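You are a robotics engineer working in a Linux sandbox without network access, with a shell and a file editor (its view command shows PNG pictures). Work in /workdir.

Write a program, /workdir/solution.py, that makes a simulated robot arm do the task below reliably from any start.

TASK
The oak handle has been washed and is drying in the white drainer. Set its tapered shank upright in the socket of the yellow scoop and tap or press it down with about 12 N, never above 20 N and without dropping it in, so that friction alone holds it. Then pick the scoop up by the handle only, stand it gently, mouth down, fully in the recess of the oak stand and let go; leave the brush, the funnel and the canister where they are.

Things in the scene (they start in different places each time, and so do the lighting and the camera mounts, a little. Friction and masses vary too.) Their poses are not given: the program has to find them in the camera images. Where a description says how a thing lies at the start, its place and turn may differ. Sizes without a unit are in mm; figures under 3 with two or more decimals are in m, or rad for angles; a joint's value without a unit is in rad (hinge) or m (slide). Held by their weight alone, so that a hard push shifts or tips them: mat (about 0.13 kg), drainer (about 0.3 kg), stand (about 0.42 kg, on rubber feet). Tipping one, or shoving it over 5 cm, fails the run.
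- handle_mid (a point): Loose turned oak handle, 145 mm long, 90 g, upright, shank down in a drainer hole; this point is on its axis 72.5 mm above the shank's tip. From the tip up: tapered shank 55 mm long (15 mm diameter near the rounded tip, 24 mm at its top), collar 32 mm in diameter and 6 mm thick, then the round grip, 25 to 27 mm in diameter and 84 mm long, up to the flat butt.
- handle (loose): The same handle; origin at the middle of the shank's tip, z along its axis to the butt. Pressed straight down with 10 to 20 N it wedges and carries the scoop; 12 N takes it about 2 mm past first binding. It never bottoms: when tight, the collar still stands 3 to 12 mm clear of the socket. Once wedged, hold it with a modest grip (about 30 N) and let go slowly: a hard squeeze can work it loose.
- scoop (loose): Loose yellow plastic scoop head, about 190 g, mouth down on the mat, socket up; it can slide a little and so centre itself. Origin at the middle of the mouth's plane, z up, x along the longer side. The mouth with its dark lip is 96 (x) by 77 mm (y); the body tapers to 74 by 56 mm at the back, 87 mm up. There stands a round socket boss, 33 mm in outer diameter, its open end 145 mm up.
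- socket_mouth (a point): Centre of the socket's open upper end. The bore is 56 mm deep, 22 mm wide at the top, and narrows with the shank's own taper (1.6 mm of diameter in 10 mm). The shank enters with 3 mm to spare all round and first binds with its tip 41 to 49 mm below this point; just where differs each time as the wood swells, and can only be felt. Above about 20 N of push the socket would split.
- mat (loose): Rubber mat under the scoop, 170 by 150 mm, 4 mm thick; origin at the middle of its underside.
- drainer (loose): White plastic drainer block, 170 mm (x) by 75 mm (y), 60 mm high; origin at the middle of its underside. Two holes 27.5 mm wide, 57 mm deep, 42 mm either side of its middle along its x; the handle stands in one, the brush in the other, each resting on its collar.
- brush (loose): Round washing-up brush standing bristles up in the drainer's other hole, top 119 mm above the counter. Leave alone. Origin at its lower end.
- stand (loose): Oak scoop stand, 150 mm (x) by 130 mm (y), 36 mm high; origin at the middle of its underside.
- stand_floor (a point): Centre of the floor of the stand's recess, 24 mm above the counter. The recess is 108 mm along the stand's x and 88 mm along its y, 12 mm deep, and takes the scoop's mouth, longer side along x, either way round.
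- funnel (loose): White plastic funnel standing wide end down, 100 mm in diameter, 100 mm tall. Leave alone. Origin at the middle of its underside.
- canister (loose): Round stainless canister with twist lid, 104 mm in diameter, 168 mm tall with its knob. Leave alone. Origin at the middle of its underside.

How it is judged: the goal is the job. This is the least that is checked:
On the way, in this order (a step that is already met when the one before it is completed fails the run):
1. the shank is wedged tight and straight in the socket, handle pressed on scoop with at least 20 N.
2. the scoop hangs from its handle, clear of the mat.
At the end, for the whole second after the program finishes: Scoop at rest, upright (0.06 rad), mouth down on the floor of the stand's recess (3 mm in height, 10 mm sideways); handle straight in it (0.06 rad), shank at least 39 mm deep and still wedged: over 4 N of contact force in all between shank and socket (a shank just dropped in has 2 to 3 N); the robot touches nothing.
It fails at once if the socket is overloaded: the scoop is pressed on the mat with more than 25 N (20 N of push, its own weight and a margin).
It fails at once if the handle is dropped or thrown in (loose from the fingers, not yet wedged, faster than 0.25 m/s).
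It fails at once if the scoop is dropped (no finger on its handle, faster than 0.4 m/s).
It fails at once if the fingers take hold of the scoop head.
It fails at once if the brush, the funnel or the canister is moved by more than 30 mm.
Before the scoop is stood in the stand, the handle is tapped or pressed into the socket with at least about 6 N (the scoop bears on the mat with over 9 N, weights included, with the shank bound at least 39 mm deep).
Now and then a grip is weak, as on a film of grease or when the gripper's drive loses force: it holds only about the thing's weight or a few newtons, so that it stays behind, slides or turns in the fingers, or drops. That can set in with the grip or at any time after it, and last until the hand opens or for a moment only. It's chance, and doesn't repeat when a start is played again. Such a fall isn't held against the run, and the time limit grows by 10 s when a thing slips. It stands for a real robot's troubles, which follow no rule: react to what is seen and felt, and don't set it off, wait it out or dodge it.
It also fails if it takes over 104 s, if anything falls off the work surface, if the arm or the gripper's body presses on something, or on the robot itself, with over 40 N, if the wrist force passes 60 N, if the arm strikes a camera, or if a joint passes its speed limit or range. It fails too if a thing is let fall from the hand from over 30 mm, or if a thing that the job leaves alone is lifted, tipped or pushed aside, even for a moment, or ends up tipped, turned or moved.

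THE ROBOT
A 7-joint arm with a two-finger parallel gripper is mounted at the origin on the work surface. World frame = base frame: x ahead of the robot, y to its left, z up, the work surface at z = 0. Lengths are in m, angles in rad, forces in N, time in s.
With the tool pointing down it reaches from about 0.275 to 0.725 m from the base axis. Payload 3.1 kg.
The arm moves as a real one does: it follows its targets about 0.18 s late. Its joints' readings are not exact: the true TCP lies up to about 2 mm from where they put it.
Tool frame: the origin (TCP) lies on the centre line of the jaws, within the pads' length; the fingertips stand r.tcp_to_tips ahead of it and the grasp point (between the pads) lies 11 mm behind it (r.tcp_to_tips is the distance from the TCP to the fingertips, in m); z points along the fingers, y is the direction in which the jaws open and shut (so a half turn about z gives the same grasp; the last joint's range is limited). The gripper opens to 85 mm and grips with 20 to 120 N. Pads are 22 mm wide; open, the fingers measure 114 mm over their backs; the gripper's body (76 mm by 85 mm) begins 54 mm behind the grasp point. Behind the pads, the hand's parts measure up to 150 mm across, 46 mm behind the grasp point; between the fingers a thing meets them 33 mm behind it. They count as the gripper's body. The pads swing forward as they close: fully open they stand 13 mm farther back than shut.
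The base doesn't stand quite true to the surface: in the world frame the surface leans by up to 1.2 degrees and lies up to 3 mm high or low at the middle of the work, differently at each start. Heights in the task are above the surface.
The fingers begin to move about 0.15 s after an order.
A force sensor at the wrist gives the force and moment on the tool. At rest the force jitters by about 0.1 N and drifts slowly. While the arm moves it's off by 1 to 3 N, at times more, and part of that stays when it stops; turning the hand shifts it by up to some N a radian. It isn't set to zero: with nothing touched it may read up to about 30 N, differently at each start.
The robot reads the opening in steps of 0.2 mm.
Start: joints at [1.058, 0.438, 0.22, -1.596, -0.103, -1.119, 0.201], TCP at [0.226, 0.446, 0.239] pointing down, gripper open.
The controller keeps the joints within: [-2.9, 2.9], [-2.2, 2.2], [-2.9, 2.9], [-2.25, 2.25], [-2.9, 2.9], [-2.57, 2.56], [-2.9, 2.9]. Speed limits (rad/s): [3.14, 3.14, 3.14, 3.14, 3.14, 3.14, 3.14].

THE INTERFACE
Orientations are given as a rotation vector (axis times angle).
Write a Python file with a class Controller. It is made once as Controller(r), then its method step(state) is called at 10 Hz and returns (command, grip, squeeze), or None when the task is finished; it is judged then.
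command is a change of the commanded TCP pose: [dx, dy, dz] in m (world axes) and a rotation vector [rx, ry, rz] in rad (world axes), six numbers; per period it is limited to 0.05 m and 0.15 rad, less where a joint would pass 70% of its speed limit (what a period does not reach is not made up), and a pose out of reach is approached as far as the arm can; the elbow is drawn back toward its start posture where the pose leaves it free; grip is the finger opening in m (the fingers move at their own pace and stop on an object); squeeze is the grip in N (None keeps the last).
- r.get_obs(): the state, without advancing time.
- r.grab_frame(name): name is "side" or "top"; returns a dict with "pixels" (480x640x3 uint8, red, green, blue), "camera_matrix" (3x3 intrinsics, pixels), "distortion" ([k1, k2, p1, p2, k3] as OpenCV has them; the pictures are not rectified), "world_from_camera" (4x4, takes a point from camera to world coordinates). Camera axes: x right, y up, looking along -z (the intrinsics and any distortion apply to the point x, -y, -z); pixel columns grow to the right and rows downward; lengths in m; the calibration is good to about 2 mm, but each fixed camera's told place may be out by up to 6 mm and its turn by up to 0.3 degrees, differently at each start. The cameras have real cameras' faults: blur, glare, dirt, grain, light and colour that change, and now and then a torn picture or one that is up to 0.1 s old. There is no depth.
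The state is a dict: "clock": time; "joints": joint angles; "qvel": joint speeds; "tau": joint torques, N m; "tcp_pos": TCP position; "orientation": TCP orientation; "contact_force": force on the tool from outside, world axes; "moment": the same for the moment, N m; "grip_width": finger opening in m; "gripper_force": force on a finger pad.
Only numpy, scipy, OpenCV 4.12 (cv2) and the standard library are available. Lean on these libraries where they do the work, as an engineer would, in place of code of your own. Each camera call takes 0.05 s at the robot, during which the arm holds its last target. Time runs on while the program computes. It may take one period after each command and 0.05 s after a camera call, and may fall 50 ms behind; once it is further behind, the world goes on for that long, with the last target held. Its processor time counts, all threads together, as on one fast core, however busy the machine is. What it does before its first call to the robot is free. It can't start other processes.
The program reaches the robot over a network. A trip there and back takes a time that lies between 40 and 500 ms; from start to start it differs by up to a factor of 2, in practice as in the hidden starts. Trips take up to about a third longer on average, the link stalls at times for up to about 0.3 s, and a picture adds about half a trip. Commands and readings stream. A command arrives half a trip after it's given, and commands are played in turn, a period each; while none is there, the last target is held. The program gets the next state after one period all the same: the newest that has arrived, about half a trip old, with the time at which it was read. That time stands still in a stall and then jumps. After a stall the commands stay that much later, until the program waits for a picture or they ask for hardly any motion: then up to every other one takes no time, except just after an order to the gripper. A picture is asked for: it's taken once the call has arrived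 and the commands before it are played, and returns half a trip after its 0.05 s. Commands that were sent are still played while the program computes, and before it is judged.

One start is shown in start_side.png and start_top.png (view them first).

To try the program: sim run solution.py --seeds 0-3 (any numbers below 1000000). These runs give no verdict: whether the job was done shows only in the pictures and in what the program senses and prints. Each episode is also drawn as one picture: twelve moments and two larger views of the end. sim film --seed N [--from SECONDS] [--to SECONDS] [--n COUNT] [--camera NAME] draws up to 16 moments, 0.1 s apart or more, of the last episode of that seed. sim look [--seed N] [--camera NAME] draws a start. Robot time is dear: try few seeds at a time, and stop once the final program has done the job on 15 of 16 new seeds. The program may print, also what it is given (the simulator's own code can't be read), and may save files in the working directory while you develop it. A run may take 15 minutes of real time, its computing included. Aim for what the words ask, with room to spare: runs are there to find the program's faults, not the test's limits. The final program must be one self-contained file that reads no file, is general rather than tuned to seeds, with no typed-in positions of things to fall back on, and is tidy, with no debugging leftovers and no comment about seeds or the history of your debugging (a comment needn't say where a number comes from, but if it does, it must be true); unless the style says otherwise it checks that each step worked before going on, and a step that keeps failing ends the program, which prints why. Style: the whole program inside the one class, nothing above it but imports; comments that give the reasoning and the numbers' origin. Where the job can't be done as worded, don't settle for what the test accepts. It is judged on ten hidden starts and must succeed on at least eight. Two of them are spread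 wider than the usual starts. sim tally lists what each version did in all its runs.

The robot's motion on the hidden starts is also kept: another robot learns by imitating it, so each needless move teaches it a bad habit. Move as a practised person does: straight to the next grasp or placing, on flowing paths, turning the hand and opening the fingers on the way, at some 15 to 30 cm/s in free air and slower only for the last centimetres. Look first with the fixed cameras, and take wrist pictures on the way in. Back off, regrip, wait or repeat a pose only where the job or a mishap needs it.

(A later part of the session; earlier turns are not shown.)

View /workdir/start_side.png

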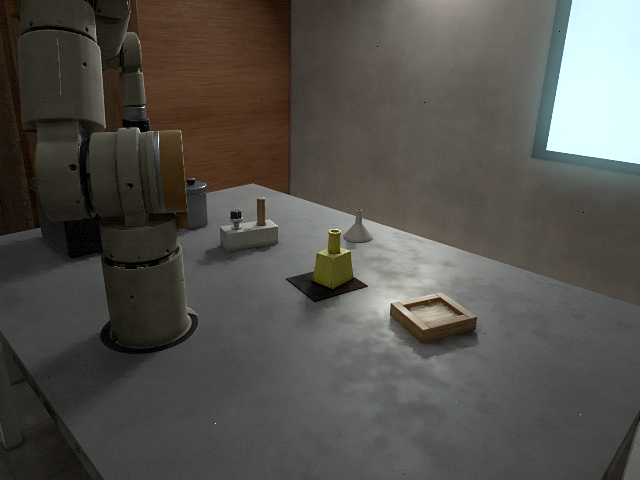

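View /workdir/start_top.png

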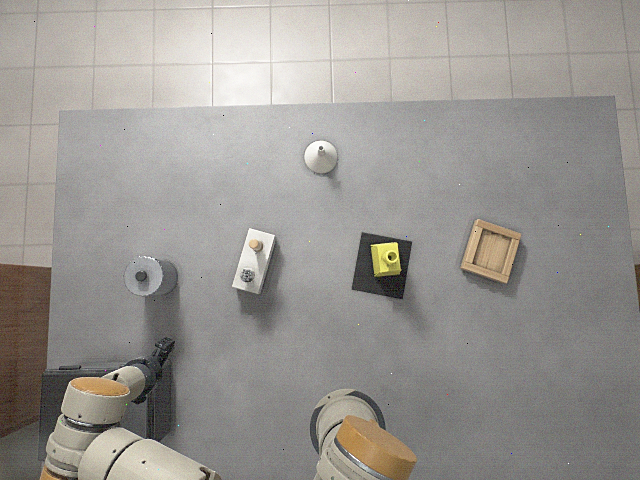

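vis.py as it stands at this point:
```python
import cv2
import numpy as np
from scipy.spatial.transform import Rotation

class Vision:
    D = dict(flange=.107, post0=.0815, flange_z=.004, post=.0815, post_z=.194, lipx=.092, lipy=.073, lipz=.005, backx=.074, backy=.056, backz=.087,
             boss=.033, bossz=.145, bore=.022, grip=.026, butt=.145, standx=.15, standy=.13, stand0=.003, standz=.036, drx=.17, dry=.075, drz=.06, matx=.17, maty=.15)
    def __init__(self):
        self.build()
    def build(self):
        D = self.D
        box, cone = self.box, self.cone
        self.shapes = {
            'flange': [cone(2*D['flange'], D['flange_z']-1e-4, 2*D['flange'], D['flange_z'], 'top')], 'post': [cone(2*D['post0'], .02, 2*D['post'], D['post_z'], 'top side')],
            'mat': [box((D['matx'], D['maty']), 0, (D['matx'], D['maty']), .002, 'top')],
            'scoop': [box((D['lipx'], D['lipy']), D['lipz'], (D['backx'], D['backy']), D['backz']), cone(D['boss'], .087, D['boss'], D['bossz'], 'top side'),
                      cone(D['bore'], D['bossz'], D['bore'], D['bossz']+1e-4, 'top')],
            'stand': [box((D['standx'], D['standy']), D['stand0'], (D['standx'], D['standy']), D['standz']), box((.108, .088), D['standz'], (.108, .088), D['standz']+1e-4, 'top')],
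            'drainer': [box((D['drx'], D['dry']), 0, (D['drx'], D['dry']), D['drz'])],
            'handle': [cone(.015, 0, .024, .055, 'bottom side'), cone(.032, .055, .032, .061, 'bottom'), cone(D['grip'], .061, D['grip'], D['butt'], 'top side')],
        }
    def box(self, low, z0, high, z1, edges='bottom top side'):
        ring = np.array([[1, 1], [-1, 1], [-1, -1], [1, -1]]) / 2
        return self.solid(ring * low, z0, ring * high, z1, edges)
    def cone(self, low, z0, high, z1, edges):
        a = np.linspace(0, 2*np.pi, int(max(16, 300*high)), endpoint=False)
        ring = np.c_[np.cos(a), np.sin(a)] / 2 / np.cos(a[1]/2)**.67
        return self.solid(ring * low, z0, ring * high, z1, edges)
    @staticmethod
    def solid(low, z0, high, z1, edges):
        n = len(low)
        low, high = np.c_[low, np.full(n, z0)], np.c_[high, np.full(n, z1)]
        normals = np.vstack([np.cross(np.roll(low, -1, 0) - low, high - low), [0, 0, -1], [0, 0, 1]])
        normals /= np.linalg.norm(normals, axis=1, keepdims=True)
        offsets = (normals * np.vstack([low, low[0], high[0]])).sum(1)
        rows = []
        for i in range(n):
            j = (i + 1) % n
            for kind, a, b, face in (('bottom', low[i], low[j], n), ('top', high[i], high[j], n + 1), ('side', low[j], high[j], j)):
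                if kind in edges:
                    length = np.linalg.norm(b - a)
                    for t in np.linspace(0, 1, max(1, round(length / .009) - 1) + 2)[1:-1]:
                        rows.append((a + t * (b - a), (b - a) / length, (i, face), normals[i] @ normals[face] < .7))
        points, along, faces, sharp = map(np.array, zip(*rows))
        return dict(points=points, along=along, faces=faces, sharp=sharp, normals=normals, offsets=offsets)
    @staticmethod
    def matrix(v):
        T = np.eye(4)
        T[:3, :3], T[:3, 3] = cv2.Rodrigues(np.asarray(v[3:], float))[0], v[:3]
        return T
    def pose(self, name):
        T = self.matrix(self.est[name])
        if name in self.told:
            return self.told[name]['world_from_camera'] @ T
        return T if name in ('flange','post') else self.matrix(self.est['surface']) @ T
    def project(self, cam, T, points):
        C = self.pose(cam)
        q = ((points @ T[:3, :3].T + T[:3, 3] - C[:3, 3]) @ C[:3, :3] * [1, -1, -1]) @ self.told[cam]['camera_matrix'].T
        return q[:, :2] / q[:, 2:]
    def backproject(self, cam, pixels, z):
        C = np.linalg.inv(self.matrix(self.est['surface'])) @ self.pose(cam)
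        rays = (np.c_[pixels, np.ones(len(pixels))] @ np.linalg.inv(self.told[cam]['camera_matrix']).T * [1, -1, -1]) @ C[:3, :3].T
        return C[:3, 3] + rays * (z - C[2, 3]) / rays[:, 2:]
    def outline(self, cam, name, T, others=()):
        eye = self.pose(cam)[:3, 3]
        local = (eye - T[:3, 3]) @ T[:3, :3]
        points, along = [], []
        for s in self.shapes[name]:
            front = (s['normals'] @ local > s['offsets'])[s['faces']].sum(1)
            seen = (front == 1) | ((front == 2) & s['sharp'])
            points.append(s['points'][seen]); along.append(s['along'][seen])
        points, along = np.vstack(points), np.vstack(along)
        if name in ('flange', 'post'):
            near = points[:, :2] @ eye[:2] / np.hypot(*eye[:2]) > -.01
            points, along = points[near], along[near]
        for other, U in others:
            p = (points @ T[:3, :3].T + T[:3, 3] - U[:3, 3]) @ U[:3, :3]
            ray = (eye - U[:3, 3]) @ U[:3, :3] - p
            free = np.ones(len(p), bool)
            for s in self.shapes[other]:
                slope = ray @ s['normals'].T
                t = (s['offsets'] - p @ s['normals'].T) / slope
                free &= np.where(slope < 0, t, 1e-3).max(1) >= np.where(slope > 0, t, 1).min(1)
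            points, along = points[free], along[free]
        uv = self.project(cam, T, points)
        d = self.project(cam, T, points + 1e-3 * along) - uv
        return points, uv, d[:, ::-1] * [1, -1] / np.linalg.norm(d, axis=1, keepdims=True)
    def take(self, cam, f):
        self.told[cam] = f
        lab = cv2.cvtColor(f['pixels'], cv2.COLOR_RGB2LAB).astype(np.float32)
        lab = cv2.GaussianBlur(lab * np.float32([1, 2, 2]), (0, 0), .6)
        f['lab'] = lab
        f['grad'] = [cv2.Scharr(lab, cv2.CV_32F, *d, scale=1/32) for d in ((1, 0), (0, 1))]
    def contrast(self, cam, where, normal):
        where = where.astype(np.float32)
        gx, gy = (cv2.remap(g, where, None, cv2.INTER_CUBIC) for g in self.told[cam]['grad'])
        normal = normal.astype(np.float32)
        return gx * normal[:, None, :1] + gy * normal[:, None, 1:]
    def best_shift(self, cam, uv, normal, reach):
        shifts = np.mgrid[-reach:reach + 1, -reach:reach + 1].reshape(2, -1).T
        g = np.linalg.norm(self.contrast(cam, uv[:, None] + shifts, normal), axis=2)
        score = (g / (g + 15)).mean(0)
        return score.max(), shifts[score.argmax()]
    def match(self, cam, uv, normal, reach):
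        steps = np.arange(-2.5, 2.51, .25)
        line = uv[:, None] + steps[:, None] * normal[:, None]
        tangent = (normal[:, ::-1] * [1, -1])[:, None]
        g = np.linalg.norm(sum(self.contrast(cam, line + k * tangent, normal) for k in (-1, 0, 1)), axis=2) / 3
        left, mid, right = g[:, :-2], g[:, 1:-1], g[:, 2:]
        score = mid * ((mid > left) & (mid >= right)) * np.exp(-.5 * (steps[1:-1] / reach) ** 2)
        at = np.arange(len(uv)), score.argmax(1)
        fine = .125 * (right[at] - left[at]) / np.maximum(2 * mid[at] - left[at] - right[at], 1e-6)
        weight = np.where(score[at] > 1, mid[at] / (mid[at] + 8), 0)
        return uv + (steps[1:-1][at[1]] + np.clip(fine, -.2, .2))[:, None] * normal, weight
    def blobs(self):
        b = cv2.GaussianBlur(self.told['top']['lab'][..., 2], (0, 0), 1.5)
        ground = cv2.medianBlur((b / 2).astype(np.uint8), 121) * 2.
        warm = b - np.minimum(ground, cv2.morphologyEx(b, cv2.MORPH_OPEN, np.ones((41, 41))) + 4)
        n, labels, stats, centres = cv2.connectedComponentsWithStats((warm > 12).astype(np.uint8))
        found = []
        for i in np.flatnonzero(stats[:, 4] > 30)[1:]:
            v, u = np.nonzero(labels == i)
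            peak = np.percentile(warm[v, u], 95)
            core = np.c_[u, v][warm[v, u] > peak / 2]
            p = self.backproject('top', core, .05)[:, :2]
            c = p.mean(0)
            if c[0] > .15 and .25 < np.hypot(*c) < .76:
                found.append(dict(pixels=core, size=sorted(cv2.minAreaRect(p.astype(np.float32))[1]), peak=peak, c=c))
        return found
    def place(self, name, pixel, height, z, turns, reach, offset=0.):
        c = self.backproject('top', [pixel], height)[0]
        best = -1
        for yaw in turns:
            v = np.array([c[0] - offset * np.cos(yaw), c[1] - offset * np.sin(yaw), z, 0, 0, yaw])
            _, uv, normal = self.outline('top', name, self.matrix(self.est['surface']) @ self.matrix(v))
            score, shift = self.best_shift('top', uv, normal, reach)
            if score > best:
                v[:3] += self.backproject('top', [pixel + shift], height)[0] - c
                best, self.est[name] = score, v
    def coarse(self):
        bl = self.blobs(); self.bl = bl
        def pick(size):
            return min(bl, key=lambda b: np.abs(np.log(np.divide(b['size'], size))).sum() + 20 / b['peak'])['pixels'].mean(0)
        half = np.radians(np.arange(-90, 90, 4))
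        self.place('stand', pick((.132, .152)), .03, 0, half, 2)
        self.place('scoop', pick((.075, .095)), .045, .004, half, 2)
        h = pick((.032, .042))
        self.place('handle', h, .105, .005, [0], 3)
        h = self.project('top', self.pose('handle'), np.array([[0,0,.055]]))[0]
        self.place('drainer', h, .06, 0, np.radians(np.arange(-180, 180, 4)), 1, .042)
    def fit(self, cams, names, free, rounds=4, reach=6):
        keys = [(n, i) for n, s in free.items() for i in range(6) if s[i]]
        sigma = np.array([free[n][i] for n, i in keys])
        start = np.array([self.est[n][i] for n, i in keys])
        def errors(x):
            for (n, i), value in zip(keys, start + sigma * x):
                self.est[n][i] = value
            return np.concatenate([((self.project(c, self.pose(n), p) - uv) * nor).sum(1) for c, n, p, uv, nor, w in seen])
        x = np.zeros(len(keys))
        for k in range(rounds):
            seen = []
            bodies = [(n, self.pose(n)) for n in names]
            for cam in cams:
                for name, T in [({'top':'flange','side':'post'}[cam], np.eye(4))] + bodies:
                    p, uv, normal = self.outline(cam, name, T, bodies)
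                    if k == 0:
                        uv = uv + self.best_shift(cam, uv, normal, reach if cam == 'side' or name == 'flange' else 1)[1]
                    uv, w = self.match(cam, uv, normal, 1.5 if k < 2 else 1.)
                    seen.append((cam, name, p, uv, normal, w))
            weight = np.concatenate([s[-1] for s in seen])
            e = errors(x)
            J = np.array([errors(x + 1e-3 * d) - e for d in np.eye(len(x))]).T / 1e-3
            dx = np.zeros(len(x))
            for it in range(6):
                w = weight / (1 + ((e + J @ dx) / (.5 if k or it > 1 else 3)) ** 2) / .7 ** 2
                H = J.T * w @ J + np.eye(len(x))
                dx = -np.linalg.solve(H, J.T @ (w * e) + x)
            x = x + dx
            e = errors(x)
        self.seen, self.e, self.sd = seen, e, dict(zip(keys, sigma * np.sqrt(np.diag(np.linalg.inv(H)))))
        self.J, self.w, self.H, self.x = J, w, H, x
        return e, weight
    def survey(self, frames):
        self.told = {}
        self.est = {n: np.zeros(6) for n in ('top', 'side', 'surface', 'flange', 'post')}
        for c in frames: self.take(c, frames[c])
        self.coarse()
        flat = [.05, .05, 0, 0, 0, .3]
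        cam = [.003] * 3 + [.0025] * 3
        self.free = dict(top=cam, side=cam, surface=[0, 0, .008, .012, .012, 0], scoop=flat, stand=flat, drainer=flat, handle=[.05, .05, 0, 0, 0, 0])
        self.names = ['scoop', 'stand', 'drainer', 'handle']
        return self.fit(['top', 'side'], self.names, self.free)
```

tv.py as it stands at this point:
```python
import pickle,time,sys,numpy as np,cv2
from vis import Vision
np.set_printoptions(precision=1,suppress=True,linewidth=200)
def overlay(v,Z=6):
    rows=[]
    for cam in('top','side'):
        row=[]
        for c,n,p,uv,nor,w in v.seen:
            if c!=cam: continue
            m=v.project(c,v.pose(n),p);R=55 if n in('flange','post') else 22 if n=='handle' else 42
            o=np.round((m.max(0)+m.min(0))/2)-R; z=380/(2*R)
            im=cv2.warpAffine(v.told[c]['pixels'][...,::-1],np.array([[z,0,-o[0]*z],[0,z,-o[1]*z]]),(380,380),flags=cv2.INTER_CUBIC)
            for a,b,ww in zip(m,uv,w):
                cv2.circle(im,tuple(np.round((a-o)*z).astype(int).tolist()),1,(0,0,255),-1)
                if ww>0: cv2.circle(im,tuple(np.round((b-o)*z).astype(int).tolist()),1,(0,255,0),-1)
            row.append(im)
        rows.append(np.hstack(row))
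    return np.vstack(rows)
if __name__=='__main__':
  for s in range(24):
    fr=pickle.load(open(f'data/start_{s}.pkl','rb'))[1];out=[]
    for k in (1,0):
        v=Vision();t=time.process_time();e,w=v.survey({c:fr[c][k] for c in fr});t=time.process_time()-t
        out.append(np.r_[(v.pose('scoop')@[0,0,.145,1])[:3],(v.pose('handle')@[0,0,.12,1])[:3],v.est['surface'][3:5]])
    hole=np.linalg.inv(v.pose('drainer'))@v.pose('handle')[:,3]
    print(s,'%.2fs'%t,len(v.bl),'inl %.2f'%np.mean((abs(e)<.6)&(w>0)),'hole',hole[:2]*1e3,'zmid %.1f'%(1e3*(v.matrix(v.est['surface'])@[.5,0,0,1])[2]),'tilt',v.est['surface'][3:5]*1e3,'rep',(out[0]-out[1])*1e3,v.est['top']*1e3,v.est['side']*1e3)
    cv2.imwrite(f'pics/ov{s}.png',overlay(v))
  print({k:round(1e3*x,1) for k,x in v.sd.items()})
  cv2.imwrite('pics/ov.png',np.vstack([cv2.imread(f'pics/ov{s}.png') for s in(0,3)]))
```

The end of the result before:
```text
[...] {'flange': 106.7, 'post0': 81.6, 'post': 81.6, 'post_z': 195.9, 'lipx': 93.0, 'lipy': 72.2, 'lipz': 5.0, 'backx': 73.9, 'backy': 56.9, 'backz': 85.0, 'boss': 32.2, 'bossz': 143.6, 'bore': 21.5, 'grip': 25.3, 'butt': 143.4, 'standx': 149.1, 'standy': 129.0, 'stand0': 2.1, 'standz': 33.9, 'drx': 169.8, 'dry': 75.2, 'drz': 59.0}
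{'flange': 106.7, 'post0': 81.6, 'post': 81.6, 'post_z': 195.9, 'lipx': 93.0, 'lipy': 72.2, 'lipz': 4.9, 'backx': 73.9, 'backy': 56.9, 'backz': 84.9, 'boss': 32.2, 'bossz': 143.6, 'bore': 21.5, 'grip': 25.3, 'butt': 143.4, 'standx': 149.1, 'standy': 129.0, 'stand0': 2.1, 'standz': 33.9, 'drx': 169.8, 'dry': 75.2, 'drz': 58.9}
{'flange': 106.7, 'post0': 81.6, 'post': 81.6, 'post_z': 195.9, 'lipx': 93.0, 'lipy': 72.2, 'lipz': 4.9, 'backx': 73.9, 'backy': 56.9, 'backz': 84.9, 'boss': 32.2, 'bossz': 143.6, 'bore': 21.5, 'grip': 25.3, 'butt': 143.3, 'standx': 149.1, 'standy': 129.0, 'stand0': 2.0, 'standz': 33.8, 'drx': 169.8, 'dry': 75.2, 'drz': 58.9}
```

```bash
cd /workdir; sed -i "s/flange=.107/flange=.1067/; s/post_z=.194, lipx=.092, lipy=.073, lipz=.005/post_z=.195, lipx=.093, lipy=.072, lipz=.006/; s/standx=.15, standy=.13/standx=.149, standy=.129/" vis.py
sed -i "s/^  print({k:round.*/  print(np.mean(A,0),np.std(A,0))/; s/^  for s in range(24):/  A=[]\n  for s in range(24):/; s/^    hole=/    A.append(1e3*np.r_[v.est['top'],v.est['side'],(v.matrix(v.est['surface'])@[.5,0,0,1])[2],v.est['surface'][3:5]])\n    hole=/" tv.py; OMP_NUM_THREADS=1 python3 tv.py
```

```text
0 0.12s 4 inl 0.86 hole [42.2 -0.3] zmid 0.2 tilt [12.4  2.1] rep [-0.1 -0.   0.1 -0.  -0.   0.1 -0.1 -0.6] [ 1.6 -2.3 -2.1 -2.2 -0.4  2.1] [-1.2  1.8  2.   0.9 -0.9  1.2]
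1 0.12s 4 inl 0.84 hole [41.8 -0.3] zmid -0.8 tilt [ 0.5 14.2] rep [-0.   0.   0.1 -0.1 -0.   0.1  0.   0.1] [ 3.6  2.4  0.2  1.4 -3.4  0.9] [-1.9  1.5  0.3  1.9  1.9  0.5]
2 0.12s 4 inl 0.85 hole [40.7 -0.2] zmid 0.9 tilt [13.8 -4. ] rep [ 0.  -0.  -0.1 -0.1 -0.1 -0.1  0.1  0. ] [ 0.4 -3.6 -1.9 -3.3  0.3  1.5] [ 0.  -1.1  4.  -1.9 -0.4 -0.1]
3 0.12s 4 inl 0.81 hole [42.9  0.3] zmid -17.2 tilt [ -4.3 -14.8] rep [-0.   0.  -0.  -0.  -0.  -0.   0.1 -0.2] [-1.6 -1.3 -6.6 -1.6  1.2 -1.2] [ 0.2 -5.9  2.3 -1.7  0.9  1.8]
4 0.12s 4 inl 0.85 hole [41.1 -0.4] zmid 0.4 tilt [-1.2 13.4] rep [-0.1 -0.   0.1 -0.1  0.2  0.1  0.  -0.5] [ 0.   2.1 -0.8  3.1  0.7  4.6] [-1.1  0.5  1.2 -0.1 -3.4 -1.3]
5 0.12s 4 inl 0.65 hole [43.6 -0.2] zmid -2.7 tilt [39.5 13. ] rep [ -0.6   1.6   1.1   1.1   1.9  -4.7 -19.2 -12.1] [ 2.5  0.1 -1.6 -0.8  0.5  0.8] [-0.2  0.2 -0.2 -1.6 -1.3  3.7]
6 0.12s 3 inl 0.85 hole [42.2  0.8] zmid 3.7 tilt [ 1.6 10.2] rep [-0.1 -0.1 -0.2  0.2  0.  -0.1  0.   0.3] [-1.4  1.7 -0.9  2.3  2.3 -1.6] [ 1.3 -0.4  2.8 -1.6  0.4  1.6]
7 0.12s 5 inl 0.79 hole [42.9  0.7] zmid -0.8 tilt [15.6 -7.1] rep [ 0.  -0.   0.   0.  -0.   0.1  0.1  0.1] [-1.3  0.3  0.4 -0.9  1.3 -0.3] [ 2.  -0.2 -1.7 -0.3 -2.1 -0.3]
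8 0.12s 4 inl 0.72 hole [43.7 -0.6] zmid -2.3 tilt [-8.9 30.1] rep [ -1.   -0.5  -0.2   0.   -0.1  -1.4   6.2 -21.9] [-1.2  0.9 -3.2 -1.7  0.3  0.8] [-3.3 -0.1 -0.6  4.3  0.6  0.9]
9 0.13s 7 inl 0.81 hole [40.8  0.4] zmid 0.1 tilt [-1.8 15.8] rep [ 0.1 -0.1 -0.4  0.5 -0.2 -0.4 -0.2  0.6] [ 1.3 -3.2 -2.3 -3.4 -0.1  2.8] [ 1.8  0.5  1.8  0.8 -3.6  0.2]
10 0.12s 4 inl 0.87 hole [41.5  0.2] zmid 0.3 tilt [ 8.9 15.4] rep [-0.4  0.  -0.1 -0.3  0.1 -0.1 -0.1 -0.8] [-0.3  0.3 -0.2 -0.1 -0.4  2. ] [ 1.2 -2.8  2.2 -1.1 -2.5  0.8]
11 0.12s 3 inl 0.77 hole [41.6 -0.2] zmid -3.8 tilt [-9.1 -7.3] rep [ 0.   0.4 -0.2  0.1  0.3 -0.2  1.2  1.6] [-0.6  2.4 -2.7  2.2  0.7 -0.3] [-0.4 -3.3 -1.2 -1.2  0.4  0.1]
12 0.12s 4 inl 0.82 hole [43.1  0.9] zmid -0.0 tilt [-9.5 -9.8] rep [-0.2  0.1 -0.2  0.9 -0.5 -0.2  0.8  1.4] [ 0.9 -0.4  1.4 -1.1 -1.8  2.8] [ 4.1 -1.   0.4 -0.1 -4.4 -2.2]
13 0.12s 3 inl 0.82 hole [42.4  0.2] zmid -2.4 tilt [ 5.4 11.8] rep [ 0.1 -0.   0.1  0.2  0.   0.1  0.4 -0.5] [ 1.1 -2.2 -2.1 -2.  -0.6  0.8] [ 0.5 -0.4  0.1  0.3 -1.1  0.9]
14 0.12s 3 inl 0.87 hole [42.7  0.7] zmid -0.0 tilt [-6.4 -9.1] rep [ 0.1  0.  -0.1  0.   0.  -0.1 -0.2 -0.1] [ 1.4  0.9 -0.5  0.7 -1.3 -0.5] [ 2.1  1.8 -0.1  0.8 -0.1 -1.5]
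15 0.12s 4 inl 0.84 hole [40.8 -0.3] zmid -4.9 tilt [16.8 -1.1] rep [ 0.   0.1  0.   0.  -0.   0.  -0.  -0.2] [ 1.  -0.  -2.6  0.1 -1.4 -0.9] [1.6 1.4 0.9 1.3 0.4 0.2]
16 0.12s 3 inl 0.84 hole [42.9  0.7] zmid 3.4 tilt [-8.7 -0.3] rep [-0.1 -0.   0.2 -0.4 -0.3  0.2  0.1 -0.1] [-2.8  1.2  0.8  1.5  2.5  1.6] [-1.8 -1.1 -1.8 -0.8 -1.  -2.8]
17 0.12s 3 inl 0.83 hole [41.9 -0.6] zmid 0.2 tilt [13.8 -4.2] rep [-0.  -0.1 -0.  -0.  -0.2 -0.1  0.1 -0.8] [ 2.2  2.3 -0.5  2.4 -3.2  0.7] [ 1.3 -0.2 -1.8  0.2 -0.7 -0.9]
18 0.12s 5 inl 0.82 hole [40.2 -1.4] zmid 0.1 tilt [  9.  -10.6] rep [-0.   0.3 -0.1  0.1 -0.1 -0.3 -0.7 -0.9] [ 1.2 -0.4  0.4 -2.  -1.3  0.5] [ 1.7 -3.  -0.  -1.9 -1.1  0. ]
19 0.11s 4 inl 0.87 hole [41.  -0.5] zmid -1.6 tilt [ 9.9 -8.3] rep [-0.  0. -0. -0. -0. -0.  0.  0.] [ 1.5 -1.5  2.8 -2.6 -1.8  0.5] [-0.2 -1.4 -1.8 -1.5  0.3 -1.4]
20 0.12s 4 inl 0.85 hole [42.4  0. ] zmid 1.4 tilt [-13.  -10.8] rep [-0.1  0.1  0.2 -0.   0.1  0.1 -0.1 -0.4] [-2.4 -0.5 -3.6  0.4  2.9  0.1] [-1.2  1.4  0.5  1.2  0.1 -1.4]
21 0.12s 3 inl 0.80 hole [42.7 -0.2] zmid 1.1 tilt [-5.8 15.1] rep [ 0.   0.1  0.  -0.   0.1  0.1 -0.  -0.1] [ 2.3 -2.  -4.2 -0.3 -2.3  2.3] [ 0.5  2.4  2.5  2.4 -0.9 -1. ]
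22 0.12s 4 inl 0.79 hole [41.4 -0.8] zmid -1.5 tilt [-5.8  6.8] rep [ 0.   0.  -0.1 -0.1 -0.1 -0.2 -0.1 -0.1] [-0.1  0.7 -1.   0.4 -0.1  0.5] [ 0.9 -1.3  1.4  0.3 -1.   1. ]
23 0.12s 5 inl 0.84 hole [41.4  0.4] zmid 1.4 tilt [-9.1 -3.8] rep [ 0.3 -0.2 -0.3  0.3 -0.3 -0.4  0.3 -0.8] [-1.4 -0.7 -1.3 -0.2  1.5  3.4] [-0.3  1.6 -1.4  1.9 -3.8 -1.7]
[ 0.3 -0.1 -1.3 -0.3 -0.2  1.   0.3 -0.4  0.5  0.1 -1.  -0.1 -1.   2.7  2.4] [ 1.6  1.7  1.9  1.8  1.7  1.5  1.6  1.9  1.6  1.5  1.6  1.4  3.9 12.  11.5]
```

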